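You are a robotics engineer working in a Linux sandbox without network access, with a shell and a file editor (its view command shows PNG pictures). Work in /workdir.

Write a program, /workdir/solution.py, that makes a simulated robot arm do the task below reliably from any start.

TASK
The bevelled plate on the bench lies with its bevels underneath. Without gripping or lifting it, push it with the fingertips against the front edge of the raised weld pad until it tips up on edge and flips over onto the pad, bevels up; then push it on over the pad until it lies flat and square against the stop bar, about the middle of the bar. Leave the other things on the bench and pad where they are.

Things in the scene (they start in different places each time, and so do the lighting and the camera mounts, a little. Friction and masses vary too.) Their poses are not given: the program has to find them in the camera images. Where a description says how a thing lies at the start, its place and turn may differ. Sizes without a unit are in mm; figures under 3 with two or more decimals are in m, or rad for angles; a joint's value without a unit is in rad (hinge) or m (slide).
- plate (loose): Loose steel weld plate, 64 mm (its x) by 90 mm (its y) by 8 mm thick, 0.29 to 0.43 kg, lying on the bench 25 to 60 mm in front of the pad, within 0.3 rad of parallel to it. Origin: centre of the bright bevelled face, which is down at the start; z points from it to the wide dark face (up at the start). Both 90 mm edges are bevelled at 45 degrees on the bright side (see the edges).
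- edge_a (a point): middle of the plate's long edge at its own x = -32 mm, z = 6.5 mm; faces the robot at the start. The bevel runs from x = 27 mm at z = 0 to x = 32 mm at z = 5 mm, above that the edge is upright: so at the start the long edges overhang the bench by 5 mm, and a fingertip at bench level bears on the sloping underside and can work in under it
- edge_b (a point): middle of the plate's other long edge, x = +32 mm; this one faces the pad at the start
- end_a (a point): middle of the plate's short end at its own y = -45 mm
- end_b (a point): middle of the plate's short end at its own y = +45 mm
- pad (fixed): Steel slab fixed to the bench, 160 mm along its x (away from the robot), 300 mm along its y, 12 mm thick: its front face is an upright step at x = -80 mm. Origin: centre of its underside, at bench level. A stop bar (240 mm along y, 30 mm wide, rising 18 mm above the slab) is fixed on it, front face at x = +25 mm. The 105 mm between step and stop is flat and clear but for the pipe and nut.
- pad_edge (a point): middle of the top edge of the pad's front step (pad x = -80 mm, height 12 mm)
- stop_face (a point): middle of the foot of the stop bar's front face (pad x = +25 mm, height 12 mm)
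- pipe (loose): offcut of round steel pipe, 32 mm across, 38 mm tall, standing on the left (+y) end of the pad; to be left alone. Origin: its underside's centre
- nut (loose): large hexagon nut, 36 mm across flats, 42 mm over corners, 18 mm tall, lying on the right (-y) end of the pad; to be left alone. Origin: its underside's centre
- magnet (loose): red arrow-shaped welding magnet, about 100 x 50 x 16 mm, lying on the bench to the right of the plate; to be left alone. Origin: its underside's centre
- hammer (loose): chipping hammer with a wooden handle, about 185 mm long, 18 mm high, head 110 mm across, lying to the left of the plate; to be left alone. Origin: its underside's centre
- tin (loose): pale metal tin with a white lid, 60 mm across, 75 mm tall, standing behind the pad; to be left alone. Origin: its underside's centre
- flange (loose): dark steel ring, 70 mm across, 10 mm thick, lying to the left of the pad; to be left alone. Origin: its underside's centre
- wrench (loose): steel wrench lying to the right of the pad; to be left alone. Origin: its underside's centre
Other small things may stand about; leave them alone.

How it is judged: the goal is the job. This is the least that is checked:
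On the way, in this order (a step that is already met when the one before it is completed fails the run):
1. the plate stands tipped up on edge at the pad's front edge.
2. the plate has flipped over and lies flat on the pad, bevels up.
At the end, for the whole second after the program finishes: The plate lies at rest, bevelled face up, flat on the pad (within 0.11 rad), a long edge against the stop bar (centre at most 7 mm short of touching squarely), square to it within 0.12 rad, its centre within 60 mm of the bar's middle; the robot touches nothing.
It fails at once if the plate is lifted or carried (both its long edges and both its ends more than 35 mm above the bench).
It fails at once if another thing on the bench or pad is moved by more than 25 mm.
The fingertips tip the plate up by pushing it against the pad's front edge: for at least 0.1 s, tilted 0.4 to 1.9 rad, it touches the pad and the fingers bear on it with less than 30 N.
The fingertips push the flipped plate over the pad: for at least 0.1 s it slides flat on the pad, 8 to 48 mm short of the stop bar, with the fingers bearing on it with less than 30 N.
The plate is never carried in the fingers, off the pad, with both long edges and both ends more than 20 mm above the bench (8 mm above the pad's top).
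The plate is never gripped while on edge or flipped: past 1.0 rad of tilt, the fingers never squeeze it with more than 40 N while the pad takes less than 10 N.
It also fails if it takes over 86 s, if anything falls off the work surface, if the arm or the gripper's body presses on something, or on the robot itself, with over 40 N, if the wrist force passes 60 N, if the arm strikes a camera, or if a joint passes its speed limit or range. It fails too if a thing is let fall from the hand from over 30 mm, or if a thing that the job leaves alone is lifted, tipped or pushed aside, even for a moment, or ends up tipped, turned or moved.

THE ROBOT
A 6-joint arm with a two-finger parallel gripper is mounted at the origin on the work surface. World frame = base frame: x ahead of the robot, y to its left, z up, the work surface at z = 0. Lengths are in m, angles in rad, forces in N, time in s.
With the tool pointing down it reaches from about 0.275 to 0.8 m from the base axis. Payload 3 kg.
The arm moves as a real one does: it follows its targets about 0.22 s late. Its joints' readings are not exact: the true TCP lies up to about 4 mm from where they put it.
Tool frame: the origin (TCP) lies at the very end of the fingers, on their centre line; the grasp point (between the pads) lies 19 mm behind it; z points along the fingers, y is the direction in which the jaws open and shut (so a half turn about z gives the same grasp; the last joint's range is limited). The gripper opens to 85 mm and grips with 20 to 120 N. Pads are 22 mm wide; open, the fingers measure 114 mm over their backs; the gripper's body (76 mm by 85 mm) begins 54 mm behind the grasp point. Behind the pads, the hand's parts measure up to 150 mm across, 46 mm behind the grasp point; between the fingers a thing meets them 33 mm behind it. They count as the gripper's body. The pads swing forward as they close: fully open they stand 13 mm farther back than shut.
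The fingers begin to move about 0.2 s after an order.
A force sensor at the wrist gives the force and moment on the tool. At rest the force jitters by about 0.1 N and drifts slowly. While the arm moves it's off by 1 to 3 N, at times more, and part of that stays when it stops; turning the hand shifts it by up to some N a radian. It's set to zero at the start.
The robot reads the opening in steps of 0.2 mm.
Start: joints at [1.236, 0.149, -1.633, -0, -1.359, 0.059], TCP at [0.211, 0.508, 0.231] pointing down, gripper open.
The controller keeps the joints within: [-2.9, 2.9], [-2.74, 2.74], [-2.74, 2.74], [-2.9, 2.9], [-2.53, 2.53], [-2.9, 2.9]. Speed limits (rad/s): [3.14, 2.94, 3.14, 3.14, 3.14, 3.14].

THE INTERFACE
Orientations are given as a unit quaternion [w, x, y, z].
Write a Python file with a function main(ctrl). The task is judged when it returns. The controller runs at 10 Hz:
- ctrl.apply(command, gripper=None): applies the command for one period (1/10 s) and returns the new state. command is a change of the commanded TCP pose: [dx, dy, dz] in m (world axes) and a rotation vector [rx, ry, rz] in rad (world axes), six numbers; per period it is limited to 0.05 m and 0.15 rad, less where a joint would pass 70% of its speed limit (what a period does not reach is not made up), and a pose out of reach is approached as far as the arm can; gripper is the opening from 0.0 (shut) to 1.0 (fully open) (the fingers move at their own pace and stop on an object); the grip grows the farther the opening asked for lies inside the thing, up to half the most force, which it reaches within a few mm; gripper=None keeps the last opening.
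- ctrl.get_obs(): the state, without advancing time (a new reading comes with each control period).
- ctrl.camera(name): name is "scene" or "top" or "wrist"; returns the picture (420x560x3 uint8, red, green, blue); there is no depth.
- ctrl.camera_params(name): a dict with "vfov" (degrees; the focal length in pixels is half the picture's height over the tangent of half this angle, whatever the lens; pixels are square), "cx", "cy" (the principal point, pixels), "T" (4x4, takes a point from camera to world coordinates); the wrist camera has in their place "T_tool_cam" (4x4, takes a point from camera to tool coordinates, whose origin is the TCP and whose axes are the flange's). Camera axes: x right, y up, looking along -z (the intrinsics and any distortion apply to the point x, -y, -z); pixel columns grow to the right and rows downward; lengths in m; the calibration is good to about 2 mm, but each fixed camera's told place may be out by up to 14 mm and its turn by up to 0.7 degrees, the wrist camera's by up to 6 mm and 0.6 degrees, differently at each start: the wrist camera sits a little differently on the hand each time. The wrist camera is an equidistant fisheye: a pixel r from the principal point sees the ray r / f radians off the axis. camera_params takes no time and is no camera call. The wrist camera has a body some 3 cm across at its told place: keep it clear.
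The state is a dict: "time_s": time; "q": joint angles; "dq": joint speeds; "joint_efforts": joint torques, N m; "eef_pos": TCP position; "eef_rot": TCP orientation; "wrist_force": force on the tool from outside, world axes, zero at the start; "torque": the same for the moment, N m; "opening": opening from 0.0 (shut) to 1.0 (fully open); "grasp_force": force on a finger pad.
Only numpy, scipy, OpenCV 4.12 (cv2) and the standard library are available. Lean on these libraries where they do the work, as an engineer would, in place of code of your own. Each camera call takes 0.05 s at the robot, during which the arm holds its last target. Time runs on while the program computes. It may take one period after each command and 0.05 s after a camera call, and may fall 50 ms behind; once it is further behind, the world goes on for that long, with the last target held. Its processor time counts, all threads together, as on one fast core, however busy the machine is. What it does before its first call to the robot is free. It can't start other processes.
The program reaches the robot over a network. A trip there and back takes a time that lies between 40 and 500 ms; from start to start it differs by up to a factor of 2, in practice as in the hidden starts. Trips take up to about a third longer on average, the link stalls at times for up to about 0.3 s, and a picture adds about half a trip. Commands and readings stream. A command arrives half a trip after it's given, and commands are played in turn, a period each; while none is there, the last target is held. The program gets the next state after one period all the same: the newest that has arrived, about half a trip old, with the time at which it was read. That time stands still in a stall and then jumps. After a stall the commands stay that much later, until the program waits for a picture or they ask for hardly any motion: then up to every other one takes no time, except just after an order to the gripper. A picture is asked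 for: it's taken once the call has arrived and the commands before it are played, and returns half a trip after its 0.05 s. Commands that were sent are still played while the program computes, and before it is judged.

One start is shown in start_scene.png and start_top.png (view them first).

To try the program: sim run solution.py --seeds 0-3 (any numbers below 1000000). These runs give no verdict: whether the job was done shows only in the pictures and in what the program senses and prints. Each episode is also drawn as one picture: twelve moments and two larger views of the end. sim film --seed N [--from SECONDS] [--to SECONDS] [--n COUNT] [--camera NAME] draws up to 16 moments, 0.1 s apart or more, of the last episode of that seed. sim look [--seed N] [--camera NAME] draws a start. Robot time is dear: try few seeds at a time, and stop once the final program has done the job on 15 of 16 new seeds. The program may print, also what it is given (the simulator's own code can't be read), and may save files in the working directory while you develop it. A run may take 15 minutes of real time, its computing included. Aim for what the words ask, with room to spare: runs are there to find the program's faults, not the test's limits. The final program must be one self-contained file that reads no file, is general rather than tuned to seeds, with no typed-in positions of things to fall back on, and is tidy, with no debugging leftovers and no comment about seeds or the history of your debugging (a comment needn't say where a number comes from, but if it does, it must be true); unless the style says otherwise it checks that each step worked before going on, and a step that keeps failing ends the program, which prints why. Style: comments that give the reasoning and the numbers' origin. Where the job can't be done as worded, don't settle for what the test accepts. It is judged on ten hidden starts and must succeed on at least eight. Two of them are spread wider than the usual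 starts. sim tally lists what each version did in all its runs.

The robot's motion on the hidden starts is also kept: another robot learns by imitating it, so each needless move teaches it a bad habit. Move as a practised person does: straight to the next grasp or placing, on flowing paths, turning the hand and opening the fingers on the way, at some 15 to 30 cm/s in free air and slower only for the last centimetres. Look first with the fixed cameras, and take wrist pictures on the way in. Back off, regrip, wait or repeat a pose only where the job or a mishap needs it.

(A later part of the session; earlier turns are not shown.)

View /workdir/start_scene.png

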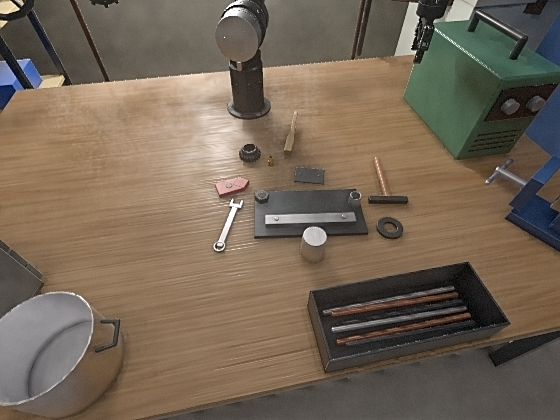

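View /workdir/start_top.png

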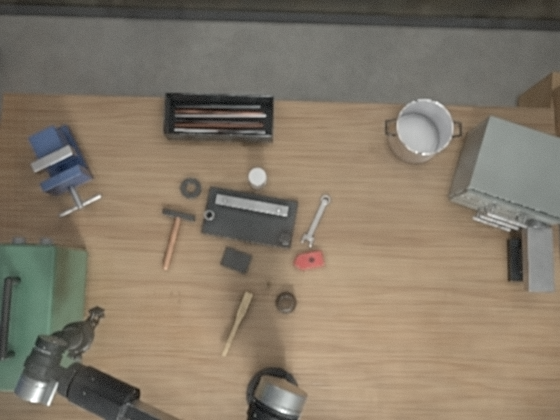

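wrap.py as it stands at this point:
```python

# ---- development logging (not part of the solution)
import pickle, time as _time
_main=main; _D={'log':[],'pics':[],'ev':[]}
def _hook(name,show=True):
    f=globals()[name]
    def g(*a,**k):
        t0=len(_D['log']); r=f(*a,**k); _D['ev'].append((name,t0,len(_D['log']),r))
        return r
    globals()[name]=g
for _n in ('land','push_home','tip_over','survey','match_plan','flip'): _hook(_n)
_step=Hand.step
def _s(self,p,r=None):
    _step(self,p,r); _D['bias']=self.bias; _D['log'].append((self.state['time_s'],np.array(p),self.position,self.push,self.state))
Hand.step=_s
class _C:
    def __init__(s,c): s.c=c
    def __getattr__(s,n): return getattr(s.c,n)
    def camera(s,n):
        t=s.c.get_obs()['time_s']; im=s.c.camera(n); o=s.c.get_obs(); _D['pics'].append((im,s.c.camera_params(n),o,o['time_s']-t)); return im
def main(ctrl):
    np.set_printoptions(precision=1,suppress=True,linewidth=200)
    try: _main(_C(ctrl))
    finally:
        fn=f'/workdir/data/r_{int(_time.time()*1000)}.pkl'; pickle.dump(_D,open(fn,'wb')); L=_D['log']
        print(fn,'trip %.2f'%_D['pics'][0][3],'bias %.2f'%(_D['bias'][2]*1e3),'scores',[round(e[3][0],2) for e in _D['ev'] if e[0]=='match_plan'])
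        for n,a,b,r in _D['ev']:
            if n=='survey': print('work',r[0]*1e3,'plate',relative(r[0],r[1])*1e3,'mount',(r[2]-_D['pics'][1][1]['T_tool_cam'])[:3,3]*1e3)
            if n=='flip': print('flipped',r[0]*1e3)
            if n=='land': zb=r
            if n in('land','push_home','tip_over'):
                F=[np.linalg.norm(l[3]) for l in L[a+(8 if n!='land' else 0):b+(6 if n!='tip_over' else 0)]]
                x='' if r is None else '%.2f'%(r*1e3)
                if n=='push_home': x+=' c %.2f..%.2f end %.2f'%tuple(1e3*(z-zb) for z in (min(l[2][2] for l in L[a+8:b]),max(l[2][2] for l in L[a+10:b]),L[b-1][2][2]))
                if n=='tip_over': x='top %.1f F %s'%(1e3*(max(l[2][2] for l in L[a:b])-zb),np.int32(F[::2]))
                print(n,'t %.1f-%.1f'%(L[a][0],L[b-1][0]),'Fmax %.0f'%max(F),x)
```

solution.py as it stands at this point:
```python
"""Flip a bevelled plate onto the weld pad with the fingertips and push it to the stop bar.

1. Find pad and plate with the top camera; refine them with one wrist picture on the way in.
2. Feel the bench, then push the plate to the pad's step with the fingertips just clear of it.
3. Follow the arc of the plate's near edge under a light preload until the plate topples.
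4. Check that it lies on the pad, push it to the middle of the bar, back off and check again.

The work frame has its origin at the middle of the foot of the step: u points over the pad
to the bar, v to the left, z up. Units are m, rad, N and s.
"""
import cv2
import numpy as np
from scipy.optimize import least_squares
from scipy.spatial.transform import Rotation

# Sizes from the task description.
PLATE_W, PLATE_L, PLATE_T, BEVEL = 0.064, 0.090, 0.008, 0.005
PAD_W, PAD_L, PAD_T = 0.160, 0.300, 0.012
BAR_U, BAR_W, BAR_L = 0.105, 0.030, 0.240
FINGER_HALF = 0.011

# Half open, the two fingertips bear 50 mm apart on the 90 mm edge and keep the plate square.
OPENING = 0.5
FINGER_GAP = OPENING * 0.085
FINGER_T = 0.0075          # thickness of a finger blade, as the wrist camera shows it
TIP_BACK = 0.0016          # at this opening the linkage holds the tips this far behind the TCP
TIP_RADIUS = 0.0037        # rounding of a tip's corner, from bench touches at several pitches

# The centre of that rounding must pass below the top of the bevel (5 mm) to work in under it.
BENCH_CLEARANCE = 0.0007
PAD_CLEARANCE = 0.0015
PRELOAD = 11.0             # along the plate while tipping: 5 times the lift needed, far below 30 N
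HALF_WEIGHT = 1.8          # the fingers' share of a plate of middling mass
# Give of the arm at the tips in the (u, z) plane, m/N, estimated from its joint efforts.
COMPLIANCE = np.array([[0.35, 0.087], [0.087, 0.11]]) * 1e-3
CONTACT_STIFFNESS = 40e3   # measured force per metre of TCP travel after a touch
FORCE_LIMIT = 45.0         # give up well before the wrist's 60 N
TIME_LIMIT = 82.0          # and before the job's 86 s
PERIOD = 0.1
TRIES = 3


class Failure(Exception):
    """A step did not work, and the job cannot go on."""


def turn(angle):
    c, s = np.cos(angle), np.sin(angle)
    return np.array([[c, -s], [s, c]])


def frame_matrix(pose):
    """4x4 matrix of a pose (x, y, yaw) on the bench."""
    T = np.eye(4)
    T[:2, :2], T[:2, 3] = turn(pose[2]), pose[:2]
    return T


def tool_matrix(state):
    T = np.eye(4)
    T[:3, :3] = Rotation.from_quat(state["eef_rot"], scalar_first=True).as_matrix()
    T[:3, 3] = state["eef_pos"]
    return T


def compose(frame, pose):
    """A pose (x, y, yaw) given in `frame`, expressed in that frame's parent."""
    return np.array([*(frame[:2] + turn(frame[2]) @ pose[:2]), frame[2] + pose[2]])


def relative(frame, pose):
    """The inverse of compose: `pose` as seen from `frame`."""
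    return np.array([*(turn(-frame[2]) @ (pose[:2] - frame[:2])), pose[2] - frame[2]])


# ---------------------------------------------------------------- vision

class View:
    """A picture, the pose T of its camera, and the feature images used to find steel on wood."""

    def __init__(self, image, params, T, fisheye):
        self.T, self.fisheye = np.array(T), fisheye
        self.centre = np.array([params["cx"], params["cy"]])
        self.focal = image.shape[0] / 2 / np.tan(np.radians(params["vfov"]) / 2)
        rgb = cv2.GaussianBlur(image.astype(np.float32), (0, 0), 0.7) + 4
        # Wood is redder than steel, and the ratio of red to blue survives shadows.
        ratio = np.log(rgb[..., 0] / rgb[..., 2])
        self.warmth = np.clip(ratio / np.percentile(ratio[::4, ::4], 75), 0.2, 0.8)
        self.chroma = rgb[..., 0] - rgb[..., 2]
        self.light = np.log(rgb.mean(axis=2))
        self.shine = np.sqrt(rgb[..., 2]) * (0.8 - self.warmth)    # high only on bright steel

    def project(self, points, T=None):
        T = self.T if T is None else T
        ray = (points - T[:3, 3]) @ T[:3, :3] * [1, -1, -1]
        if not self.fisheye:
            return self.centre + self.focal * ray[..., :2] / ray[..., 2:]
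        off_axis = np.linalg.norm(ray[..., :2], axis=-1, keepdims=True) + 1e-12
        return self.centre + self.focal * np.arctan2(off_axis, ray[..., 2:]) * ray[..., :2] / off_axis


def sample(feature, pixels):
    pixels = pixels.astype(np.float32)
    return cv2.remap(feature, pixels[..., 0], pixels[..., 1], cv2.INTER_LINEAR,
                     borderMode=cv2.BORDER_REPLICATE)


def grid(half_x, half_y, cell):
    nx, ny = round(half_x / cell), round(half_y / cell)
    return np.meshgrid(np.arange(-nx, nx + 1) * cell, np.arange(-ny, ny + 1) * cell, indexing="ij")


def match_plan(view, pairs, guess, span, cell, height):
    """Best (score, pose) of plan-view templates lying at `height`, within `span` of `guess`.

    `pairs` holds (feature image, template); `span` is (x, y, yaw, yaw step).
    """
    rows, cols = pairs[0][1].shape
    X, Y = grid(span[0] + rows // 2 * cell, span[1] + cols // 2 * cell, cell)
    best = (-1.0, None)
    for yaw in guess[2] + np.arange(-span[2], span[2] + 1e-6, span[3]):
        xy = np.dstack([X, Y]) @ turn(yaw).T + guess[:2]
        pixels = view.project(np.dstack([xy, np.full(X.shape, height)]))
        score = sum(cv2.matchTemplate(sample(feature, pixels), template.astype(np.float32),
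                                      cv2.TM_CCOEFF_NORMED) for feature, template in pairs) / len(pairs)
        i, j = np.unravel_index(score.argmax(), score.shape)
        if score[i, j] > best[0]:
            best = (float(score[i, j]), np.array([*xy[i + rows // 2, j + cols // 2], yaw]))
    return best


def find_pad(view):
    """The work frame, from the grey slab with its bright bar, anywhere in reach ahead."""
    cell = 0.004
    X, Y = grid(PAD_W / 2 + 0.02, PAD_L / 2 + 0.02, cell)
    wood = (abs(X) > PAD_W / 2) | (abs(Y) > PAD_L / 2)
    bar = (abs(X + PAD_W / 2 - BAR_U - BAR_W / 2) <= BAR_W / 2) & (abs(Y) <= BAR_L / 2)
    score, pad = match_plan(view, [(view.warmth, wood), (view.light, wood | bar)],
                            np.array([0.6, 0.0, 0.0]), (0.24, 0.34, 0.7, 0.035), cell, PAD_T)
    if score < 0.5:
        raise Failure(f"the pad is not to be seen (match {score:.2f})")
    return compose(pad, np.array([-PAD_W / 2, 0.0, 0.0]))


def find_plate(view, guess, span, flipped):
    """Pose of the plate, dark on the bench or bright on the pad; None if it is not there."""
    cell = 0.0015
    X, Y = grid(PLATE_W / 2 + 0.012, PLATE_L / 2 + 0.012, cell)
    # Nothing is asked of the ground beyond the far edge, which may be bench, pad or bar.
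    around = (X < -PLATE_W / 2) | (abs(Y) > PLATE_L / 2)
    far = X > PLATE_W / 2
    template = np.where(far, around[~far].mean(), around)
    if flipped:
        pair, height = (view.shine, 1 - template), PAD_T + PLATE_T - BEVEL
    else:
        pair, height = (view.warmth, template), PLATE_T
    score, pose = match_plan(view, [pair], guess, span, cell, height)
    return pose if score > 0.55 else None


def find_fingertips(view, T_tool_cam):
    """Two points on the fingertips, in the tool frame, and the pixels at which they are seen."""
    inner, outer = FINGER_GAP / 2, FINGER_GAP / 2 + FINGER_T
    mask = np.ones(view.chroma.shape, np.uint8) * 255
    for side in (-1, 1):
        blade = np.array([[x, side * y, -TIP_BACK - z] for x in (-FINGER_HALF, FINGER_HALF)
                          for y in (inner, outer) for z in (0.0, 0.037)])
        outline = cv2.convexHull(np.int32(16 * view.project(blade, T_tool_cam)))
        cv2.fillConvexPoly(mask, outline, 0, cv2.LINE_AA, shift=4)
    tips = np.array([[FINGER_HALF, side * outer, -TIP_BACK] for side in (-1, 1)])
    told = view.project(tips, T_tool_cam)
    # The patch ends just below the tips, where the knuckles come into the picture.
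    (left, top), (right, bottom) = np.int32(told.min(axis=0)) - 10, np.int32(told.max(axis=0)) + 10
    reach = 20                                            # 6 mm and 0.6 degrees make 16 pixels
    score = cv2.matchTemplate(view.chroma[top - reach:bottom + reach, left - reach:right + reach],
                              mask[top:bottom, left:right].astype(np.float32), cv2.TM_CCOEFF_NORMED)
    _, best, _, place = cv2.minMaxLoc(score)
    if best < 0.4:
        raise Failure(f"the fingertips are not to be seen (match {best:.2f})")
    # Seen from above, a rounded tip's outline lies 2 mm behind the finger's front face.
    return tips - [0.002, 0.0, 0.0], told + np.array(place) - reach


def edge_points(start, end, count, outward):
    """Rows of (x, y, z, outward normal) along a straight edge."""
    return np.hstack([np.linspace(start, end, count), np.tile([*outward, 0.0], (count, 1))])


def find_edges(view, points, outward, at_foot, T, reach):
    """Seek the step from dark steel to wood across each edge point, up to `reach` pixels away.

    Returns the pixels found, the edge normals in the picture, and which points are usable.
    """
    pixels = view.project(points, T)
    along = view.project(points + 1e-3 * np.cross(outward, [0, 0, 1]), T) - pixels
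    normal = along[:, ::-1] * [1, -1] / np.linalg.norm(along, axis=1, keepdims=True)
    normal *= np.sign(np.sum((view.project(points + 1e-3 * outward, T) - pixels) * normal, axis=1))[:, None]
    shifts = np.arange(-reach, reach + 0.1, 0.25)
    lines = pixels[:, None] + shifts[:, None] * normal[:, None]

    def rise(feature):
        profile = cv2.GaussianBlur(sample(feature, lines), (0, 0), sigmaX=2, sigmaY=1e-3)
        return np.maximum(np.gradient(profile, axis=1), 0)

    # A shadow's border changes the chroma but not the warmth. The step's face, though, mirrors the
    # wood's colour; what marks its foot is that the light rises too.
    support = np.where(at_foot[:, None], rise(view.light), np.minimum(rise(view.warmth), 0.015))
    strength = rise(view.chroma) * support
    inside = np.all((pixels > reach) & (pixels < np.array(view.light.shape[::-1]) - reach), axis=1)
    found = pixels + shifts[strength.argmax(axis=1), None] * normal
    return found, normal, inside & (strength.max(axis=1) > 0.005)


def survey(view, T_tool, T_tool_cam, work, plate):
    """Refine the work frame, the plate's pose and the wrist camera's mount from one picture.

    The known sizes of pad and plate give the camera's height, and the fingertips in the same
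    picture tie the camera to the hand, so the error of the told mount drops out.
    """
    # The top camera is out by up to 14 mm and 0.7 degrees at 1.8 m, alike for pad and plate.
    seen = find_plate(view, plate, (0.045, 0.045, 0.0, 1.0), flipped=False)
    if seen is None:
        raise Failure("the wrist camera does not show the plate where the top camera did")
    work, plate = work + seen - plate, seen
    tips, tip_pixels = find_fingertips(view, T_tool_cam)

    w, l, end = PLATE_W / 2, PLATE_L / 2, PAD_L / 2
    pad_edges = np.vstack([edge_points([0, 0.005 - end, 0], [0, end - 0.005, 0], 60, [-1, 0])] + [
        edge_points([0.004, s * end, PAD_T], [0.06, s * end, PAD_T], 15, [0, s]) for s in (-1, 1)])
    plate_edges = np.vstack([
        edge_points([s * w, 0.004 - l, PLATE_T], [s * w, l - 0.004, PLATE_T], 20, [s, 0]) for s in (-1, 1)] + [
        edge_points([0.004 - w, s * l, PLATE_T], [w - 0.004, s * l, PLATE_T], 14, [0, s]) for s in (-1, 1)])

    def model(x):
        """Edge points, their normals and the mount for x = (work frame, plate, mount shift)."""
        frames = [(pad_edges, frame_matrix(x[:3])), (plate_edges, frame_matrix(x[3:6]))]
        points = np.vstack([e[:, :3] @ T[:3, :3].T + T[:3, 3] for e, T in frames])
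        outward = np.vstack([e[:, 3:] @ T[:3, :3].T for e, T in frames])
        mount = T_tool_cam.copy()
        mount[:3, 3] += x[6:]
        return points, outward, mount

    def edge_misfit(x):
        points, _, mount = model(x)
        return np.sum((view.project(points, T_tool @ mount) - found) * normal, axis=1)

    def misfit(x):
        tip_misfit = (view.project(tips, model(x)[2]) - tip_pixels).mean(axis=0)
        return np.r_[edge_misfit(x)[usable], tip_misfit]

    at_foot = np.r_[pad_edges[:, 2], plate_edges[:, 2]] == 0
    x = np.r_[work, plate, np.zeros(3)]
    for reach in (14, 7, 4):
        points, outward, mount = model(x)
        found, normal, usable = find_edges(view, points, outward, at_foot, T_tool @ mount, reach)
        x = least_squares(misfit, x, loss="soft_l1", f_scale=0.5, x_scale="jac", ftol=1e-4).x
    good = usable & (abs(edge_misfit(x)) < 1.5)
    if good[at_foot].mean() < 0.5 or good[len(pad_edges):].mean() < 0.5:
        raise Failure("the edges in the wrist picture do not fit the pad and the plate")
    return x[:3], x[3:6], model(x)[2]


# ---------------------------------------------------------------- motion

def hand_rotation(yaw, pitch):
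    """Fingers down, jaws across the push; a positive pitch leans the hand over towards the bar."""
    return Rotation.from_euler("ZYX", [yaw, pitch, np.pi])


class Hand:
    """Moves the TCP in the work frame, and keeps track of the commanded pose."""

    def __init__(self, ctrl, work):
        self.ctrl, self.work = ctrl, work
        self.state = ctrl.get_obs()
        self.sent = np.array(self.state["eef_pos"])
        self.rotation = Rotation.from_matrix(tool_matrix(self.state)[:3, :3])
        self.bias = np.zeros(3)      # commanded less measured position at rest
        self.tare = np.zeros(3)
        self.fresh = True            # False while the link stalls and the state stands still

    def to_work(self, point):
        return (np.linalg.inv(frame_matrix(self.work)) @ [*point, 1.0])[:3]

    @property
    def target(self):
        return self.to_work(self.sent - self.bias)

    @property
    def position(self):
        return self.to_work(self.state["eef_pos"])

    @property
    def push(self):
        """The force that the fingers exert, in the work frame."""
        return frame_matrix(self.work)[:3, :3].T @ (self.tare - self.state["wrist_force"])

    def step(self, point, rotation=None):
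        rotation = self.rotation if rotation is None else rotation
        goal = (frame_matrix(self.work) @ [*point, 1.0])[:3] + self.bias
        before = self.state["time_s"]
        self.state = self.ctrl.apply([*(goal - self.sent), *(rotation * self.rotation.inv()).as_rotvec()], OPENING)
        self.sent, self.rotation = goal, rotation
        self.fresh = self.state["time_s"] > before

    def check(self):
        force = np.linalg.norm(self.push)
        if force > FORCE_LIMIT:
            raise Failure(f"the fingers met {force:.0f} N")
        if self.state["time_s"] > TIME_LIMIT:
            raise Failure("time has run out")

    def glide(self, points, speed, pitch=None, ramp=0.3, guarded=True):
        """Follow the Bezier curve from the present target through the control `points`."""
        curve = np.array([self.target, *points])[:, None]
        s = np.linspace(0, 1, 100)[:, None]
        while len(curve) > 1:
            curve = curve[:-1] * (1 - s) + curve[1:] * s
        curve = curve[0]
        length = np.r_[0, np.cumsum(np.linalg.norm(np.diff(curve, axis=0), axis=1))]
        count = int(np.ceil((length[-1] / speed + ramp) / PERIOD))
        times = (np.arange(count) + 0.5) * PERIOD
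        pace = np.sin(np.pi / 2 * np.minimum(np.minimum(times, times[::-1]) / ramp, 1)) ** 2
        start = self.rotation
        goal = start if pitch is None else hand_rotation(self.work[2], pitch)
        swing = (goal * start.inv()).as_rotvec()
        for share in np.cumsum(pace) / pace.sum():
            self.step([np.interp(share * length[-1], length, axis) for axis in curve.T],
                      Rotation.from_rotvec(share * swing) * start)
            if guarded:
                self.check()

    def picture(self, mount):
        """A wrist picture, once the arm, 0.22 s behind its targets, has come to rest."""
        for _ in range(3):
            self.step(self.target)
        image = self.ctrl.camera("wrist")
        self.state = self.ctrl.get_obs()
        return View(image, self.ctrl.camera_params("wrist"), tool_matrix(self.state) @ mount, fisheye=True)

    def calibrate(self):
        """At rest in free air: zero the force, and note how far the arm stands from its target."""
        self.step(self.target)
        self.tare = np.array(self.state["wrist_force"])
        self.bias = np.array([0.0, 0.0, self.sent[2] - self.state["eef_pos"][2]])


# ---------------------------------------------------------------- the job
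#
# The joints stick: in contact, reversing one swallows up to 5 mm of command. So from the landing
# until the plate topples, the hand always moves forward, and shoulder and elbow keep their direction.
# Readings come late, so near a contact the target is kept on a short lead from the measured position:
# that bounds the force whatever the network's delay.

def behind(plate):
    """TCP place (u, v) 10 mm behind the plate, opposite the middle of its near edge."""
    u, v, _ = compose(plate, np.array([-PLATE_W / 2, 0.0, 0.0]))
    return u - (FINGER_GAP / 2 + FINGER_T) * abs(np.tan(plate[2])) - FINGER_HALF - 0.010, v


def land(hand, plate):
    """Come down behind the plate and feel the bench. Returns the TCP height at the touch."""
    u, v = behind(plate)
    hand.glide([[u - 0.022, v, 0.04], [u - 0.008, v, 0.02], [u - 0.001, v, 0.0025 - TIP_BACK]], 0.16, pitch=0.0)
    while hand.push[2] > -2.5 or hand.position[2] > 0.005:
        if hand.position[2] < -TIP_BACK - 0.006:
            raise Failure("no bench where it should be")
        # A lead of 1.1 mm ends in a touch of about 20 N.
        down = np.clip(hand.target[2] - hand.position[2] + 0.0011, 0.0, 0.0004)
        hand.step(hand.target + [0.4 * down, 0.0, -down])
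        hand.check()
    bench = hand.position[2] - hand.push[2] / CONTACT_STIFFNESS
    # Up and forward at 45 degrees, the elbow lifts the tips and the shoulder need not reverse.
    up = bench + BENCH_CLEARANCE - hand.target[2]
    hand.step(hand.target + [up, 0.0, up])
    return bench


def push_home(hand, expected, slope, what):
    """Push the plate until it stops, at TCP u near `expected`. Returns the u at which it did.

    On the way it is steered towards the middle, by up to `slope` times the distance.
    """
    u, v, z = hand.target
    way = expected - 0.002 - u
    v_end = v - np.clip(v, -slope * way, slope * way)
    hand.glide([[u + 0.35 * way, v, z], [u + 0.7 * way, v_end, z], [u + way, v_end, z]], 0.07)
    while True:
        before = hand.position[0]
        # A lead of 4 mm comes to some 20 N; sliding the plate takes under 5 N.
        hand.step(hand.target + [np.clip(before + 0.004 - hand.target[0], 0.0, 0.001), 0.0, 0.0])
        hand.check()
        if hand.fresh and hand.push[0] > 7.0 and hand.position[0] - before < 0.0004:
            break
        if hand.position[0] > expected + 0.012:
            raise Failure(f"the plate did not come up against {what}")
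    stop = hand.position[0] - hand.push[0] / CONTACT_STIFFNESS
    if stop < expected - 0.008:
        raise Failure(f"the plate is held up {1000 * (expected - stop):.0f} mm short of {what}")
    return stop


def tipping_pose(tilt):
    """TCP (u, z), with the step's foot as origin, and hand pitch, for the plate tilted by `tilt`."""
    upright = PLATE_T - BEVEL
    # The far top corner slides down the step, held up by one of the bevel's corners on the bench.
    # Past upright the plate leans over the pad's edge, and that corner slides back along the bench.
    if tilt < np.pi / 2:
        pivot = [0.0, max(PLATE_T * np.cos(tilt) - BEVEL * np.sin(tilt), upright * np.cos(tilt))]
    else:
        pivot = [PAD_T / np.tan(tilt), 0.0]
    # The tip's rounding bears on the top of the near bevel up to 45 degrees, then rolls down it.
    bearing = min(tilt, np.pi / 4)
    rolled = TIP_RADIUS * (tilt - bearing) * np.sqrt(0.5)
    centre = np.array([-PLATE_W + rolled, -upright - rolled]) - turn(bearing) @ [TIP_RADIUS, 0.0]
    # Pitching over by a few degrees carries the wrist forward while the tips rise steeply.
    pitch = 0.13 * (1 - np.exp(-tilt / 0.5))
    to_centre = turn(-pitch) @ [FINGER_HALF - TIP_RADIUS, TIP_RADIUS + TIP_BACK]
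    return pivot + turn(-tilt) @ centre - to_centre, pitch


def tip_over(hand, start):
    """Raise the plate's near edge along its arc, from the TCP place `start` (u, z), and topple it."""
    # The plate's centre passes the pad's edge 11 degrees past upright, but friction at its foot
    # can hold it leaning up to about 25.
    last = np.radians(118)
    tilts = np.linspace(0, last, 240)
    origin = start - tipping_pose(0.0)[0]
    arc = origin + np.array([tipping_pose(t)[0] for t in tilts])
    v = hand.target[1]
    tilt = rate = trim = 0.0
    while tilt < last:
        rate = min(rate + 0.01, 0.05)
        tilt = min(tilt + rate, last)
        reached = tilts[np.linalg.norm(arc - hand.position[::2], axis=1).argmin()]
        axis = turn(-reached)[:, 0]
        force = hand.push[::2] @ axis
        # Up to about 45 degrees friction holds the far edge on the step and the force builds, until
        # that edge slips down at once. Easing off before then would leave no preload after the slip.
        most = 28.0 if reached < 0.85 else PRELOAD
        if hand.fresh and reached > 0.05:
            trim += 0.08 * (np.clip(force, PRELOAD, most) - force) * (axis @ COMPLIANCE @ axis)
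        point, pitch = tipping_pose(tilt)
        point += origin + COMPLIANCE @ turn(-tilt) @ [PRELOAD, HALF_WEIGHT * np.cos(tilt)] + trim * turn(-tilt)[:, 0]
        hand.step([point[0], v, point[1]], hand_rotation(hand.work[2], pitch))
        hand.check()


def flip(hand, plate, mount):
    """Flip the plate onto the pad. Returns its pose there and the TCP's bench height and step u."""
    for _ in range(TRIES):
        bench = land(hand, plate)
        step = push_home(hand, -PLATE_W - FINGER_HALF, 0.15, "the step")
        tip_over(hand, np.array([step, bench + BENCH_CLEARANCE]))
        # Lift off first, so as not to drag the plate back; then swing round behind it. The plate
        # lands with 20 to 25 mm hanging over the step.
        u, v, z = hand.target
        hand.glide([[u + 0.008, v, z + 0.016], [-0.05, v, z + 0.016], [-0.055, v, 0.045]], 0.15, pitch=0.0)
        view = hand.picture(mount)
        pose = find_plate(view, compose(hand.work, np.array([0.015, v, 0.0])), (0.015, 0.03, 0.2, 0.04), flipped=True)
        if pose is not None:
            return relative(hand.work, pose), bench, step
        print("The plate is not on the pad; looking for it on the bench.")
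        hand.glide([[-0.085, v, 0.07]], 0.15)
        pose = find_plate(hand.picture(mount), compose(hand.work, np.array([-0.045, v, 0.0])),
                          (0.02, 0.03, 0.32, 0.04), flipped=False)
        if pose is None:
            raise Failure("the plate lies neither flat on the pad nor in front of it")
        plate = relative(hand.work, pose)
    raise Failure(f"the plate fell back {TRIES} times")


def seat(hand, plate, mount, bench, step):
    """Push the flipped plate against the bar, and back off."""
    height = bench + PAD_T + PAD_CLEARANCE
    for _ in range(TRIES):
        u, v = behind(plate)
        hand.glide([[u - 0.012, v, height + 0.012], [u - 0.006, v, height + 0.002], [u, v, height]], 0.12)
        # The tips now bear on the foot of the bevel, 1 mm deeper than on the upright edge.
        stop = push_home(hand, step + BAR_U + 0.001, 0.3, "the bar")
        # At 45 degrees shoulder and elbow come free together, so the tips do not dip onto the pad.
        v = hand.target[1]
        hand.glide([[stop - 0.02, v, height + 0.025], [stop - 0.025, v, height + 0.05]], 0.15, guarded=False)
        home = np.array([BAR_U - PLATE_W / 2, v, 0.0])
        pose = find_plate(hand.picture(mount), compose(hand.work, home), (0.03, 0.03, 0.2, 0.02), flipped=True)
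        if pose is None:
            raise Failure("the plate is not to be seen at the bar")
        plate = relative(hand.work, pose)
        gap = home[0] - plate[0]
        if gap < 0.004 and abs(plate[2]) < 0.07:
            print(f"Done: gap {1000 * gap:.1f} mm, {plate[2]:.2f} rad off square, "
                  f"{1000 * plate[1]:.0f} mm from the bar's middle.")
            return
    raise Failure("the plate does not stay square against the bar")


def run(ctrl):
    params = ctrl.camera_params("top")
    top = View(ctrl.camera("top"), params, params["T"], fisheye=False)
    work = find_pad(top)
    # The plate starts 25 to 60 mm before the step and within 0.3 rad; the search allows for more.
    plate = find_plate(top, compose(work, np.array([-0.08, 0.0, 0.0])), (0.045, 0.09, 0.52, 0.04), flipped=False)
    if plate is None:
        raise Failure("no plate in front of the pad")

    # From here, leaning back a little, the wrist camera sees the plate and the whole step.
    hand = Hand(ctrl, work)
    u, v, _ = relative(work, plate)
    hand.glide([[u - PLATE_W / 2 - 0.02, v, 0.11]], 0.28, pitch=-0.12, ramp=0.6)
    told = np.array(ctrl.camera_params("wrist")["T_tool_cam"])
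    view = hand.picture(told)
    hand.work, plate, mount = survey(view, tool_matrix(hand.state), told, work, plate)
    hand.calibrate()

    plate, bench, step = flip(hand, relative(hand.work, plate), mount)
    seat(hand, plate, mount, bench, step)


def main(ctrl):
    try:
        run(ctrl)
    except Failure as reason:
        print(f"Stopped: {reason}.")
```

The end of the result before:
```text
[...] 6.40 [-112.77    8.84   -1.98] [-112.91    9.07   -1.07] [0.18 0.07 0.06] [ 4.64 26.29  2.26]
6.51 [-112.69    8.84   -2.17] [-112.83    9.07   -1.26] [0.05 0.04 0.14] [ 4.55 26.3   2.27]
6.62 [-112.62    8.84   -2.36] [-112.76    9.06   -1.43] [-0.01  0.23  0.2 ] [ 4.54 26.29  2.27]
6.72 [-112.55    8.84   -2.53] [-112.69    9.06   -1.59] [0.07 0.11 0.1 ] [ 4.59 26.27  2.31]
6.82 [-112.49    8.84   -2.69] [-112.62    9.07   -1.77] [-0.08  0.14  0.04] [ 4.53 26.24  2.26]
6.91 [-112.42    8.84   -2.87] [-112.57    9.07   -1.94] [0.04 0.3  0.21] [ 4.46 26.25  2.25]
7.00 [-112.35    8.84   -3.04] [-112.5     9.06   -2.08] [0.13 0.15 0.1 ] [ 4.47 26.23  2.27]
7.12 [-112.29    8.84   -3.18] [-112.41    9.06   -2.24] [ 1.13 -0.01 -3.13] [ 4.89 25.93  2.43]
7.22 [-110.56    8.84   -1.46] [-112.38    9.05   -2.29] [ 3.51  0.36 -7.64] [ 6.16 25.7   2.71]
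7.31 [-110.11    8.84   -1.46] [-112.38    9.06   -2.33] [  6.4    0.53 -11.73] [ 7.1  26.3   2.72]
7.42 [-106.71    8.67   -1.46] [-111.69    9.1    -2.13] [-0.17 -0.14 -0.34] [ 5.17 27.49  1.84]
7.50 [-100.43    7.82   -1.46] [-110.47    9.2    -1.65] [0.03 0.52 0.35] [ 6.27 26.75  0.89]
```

```bash
cd /workdir; python3 - <<'E'
s=open('solution.py').read()
def rep(a,b):
    global s
    assert s.count(a)==1,(s.count(a),a); s=s.replace(a,b)
rep("""        self.sent = np.array(self.state["eef_pos"])
""","""        self.sent = self.state["eef_pos"] + START_SAG
""")
rep("        self.bias = np.zeros(3)      # commanded less measured position at rest\n","")
rep("self.to_work(self.sent - self.bias)","self.to_work(self.sent)")
rep("[:3] + self.bias","[:3]")
a=s.index("    def calibrate"); b=s.index("# ---------------------------------------------------------------- the job")
s=s[:a].rstrip()+"\n\n\n"+s[b:]
rep("""        self.state = self.ctrl.get_obs()
        return View""","""        self.state = self.ctrl.get_obs()
        self.tare = np.array(self.state["wrist_force"])    # pictures are taken in free air
        return View""")
rep("    hand.calibrate()\n","")
rep("FORCE_LIMIT =","# Measured: the arm settles 0.5 mm above its first reading plus the sum of the commands.\nSTART_SAG = np.array([0.0, 0.0, 0.0005])\nFORCE_LIMIT =")
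rep("""    # Seen from above, a rounded tip's outline lies 2 mm behind the finger's front face.
    return tips - [0.002,""","""    # Set against touches at the step, a rounded tip's outline lies 3 mm behind where it bears.
    return tips - [0.003,""")
rep("(u, v) 10 mm behind","(u, v) 7 mm behind"); rep("FINGER_HALF - 0.010, v","FINGER_HALF - 0.007, v")
rep("[[u - 0.022, v, 0.04], [u - 0.008, v, 0.02], [u - 0.001, v, 0.0025 - TIP_BACK]], 0.16","[[u - 0.012, v, 0.045], [u - 0.006, v, 0.018], [u - 0.001, v, 0.0]], 0.18")
rep("while hand.push[2] > -2.5 or hand.position[2] > 0.005:","while hand.push[2] > -5.0 or hand.position[2] > 0.005:")
a=s.index("def push_home"); b=s.index("        if hand.position[0] > expected + 0.012")
s=s[:a]+'''def push_home(hand, expected, slope, rise, what):
    """Push the plate until it stops, at TCP u near `expected`. Returns the u at which it did.

    On the way it is steered towards the middle, by up to `slope` times the distance, and the
    hand comes up by `rise`.
    """
    u, v, z = hand.target
    way = expected + 0.001 - u      # the arm's give of 0.35 mm/N takes up the last millimetre
    v_end = v - np.clip(v, -slope * way, slope * way)
    hand.glide([[u + 0.35 * way, v, z], [u + 0.7 * way, v_end, z + rise], [u + way, v_end, z + rise]], 0.07)
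    # The readings lag, so this one still shows the force that it takes to slide the plate.
    sliding = np.clip(hand.push[0], 2.0, 7.0)
    while True:
        before = hand.position[0]
        # A lead of 3.5 mm comes to some 20 N.
        hand.step(hand.target + [np.clip(before + 0.0035 - hand.target[0], 0.0, 0.001), 0.0, 0.0])
        hand.check()
        if hand.fresh and hand.push[0] > sliding + 5.0 and hand.position[0] - before < 0.0004:
            break
'''+s[b:]
rep('0.15, "the step")','0.15, 0.0, "the step")')
rep('''        # The tips now bear on the foot of the bevel, 1 mm deeper than on the upright edge.
        stop = push_home(hand, step + BAR_U + 0.001, 0.3, "the bar")''','''        # The tips now bear on the foot of the bevel, 1 mm deeper than on the upright edge. Pushing
        # makes the arm sink; a rise of 0.5 mm keeps it from pressing the plate down on the pad.
        stop = push_home(hand, step + BAR_U + 0.001, 0.3, 0.0005, "the bar")''')
rep("[[u - PLATE_W / 2 - 0.02, v, 0.11]], 0.28, pitch=-0.12","[[u - PLATE_W / 2 - 0.035, v, 0.115]], 0.28, pitch=-0.2")
rep("np.radians(118)","np.radians(116)")
rep('''    plate, bench, step = flip(hand, relative(hand.work, plate), mount)
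    seat(hand, plate, mount, bench, step)
''','''    try:
        plate, bench, step = flip(hand, relative(hand.work, plate), mount)
        seat(hand, plate, mount, bench, step)
    except Failure:
        hand.glide([hand.target + [-0.02, 0.0, 0.03]], 0.15, guarded=False)    # leave nothing under load
        raise
''')
open('solution.py','w').write(s)
w=open('wrap.py').read()
w=w.replace(" _D['bias']=self.bias;","").replace("'bias %.2f'%(_D['bias'][2]*1e3),","'tips',_D.get('ts'),")
w=w.replace("class _C:","_mm=cv2.minMaxLoc\ndef _m(a):\n    r=_mm(a); _D['ts']=round(r[1],2); return r\ncv2.minMaxLoc=_m\nclass _C:")
open('wrap.py','w').write(w)
E
cat solution.py wrap.py > dev.py; sim run dev.py --seeds 8-10
cat solution.py wrap.py > devf.py; cat >> devf.py <<'E'
_land=land; _cl=[0.0045]
def land(h,p):
    global BENCH_CLEARANCE
    BENCH_CLEARANCE=_cl.pop() if _cl else 0.0007
    return _land(h,p)
E
sim run devf.py --seeds 11
```

```text
seed 8: ran (18.33 s, 0.2 s of it while the program computed)
  peaks (forces smoothed over 0.04 s; joint_speed as a share of its limit): {'wrist_N': 28.1, 'joint_speed': 0.21}
  printed:
    Done: gap 1.5 mm, -0.00 rad off square, -2 mm from the bar's middle.
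    /workdir/data/r_1799215106478.pkl trip 0.16 tips 0.89 scores [0.82, 0.81, 0.86, 0.84, 0.83]
    work [527.8 123.3 143.3] plate [-62.   -3.5 -72.8] mount [ 1.6  1.3 -0.8]
    land t 3.4-6.0 Fmax 30 -2.04
    push_home t 6.1-7.4 Fmax 21 -75.32 c 0.48..0.59 end 0.48
    tip_over t 7.5-11.7 Fmax 23 top 60.6 F [12 12 14 16 21  1 17 18 17 14 11  8  6  2  2  7  6  8]
    flipped [10.5  3.   0. ]
    push_home t 13.9-15.8 Fmax 26 32.00 c 13.95..14.00 end 13.95
seed 9: ran (19.17 s, 0.17 s of it while the program computed)
  peaks (forces smoothed over 0.04 s; joint_speed as a share of its limit): {'wrist_N': 30.17, 'joint_speed': 0.29}
  printed:
    Done: gap 1.5 mm, 0.02 rad off square, 1 mm from the bar's middle.
    /workdir/data/r_1799215105674.pkl trip 0.13 tips 0.87 scores [0.86, 0.77, 0.86, 0.81, 0.74]
    work [ 501.  -134.8  145.2] plate [-67.1  18.7 231.2] mount [-0.4 -3.9  1.1]
    land t 3.9-6.8 Fmax 32 -2.04
    push_home t 6.9-8.2 Fmax 18 -76.02 c 0.53..0.73 end 0.53
    tip_over t 8.3-12.5 Fmax 29 top 62.5 F [16 16 18 20 23 28 19 22 23 23 22 19 16 13 12 12 12 11]
    flipped [10.5  5.9  0. ]
    push_home t 14.7-16.6 Fmax 23 31.15 c 13.85..13.96 end 13.92
seed 10: ran (20.17 s, 0.27 s of it while the program computed)
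  peaks (forces smoothed over 0.04 s; joint_speed as a share of its limit): {'wrist_N': 28.53, 'joint_speed': 0.23}
  printed:
    Done: gap 1.5 mm, -0.00 rad off square, -5 mm from the bar's middle.
    /workdir/data/r_1799215106022.pkl trip 0.20 tips 0.85 scores [0.78, 0.83, 0.85, 0.79, 0.71]
    work [ 565.8  -29.5 -168.8] plate [-74.7 -16.2 192.1] mount [ 3.8  2.9 -4.4]
    land t 3.9-7.1 Fmax 30 -2.09
    push_home t 7.2-8.8 Fmax 17 -76.26 c 0.31..0.75 end 0.31
    tip_over t 8.9-13.1 Fmax 20 top 59.8 F [11 12 13 15 17 19 15 15 15  8  7  6  5  3  1  2  3  5]
    flipped [  9.  -12.8   0. ]
    push_home t 15.4-17.5 Fmax 27 30.89 c 13.88..14.03 end 13.96
seed 8 drawn, picture: /workdir/pics/film_16_8.png
seed 9 drawn, picture: /workdir/pics/film_16_9.png
seed 10 drawn, picture: /workdir/pics/film_16_10.png
3 run
seed 11: stopped at 27.47 s: the program stopped with an error, or used up its computing time (27.47 s, 0.27 s of it while the program computed)
  peaks (forces smoothed over 0.04 s; joint_speed as a share of its limit): {'wrist_N': 28.16, 'joint_speed': 0.21}
  printed:
    Traceback (most recent call last):
      File "/workdir/devf.py", line 564, in main
        if n=='push_home': x+=' c %.2f..%.2f end %.2f'%tuple(1e3*(z-zb) for z in (min(l[2][2] for l in L[a+8:b]),max(l[2][2] for l in L[a+10:b]),L[b-1][2][2]))
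                                                                                  ~~~^^^^^^^^^^^^^^^^^^^^^^^^^^^
    ValueError: min() iterable argument is empty
    The plate is not on the pad; looking for it on the bench.
    Done: gap 1.5 mm, -0.00 rad off square, -2 mm from the bar's middle.
    /workdir/data/r_1799215150051.pkl trip 0.14 tips 0.84 scores [0.81, 0.8, 0.86, 0.4, 0.94, 0.83, 0.76]
    work [ 538.6   63.2 -228.8] plate [ -87.4   20.3 -211.1] mount [ 5.  -3.3 -3.7]
    land t 3.2-6.3 Fmax 20 -2.08
    push_home t 6.4-8.0 Fmax 13 -76.00 c 4.30..4.58 end 4.30
    tip_over t 8.1-12.3 Fmax 13 top 61.7 F [11 12 12  1  0  0  0  0  0  0  0  0  0  0  0  0  0  0]
    land t 14.9-17.1 Fmax 31 -1.91
seed 11 drawn, picture: /workdir/pics/film_17_11.png
1 run
```

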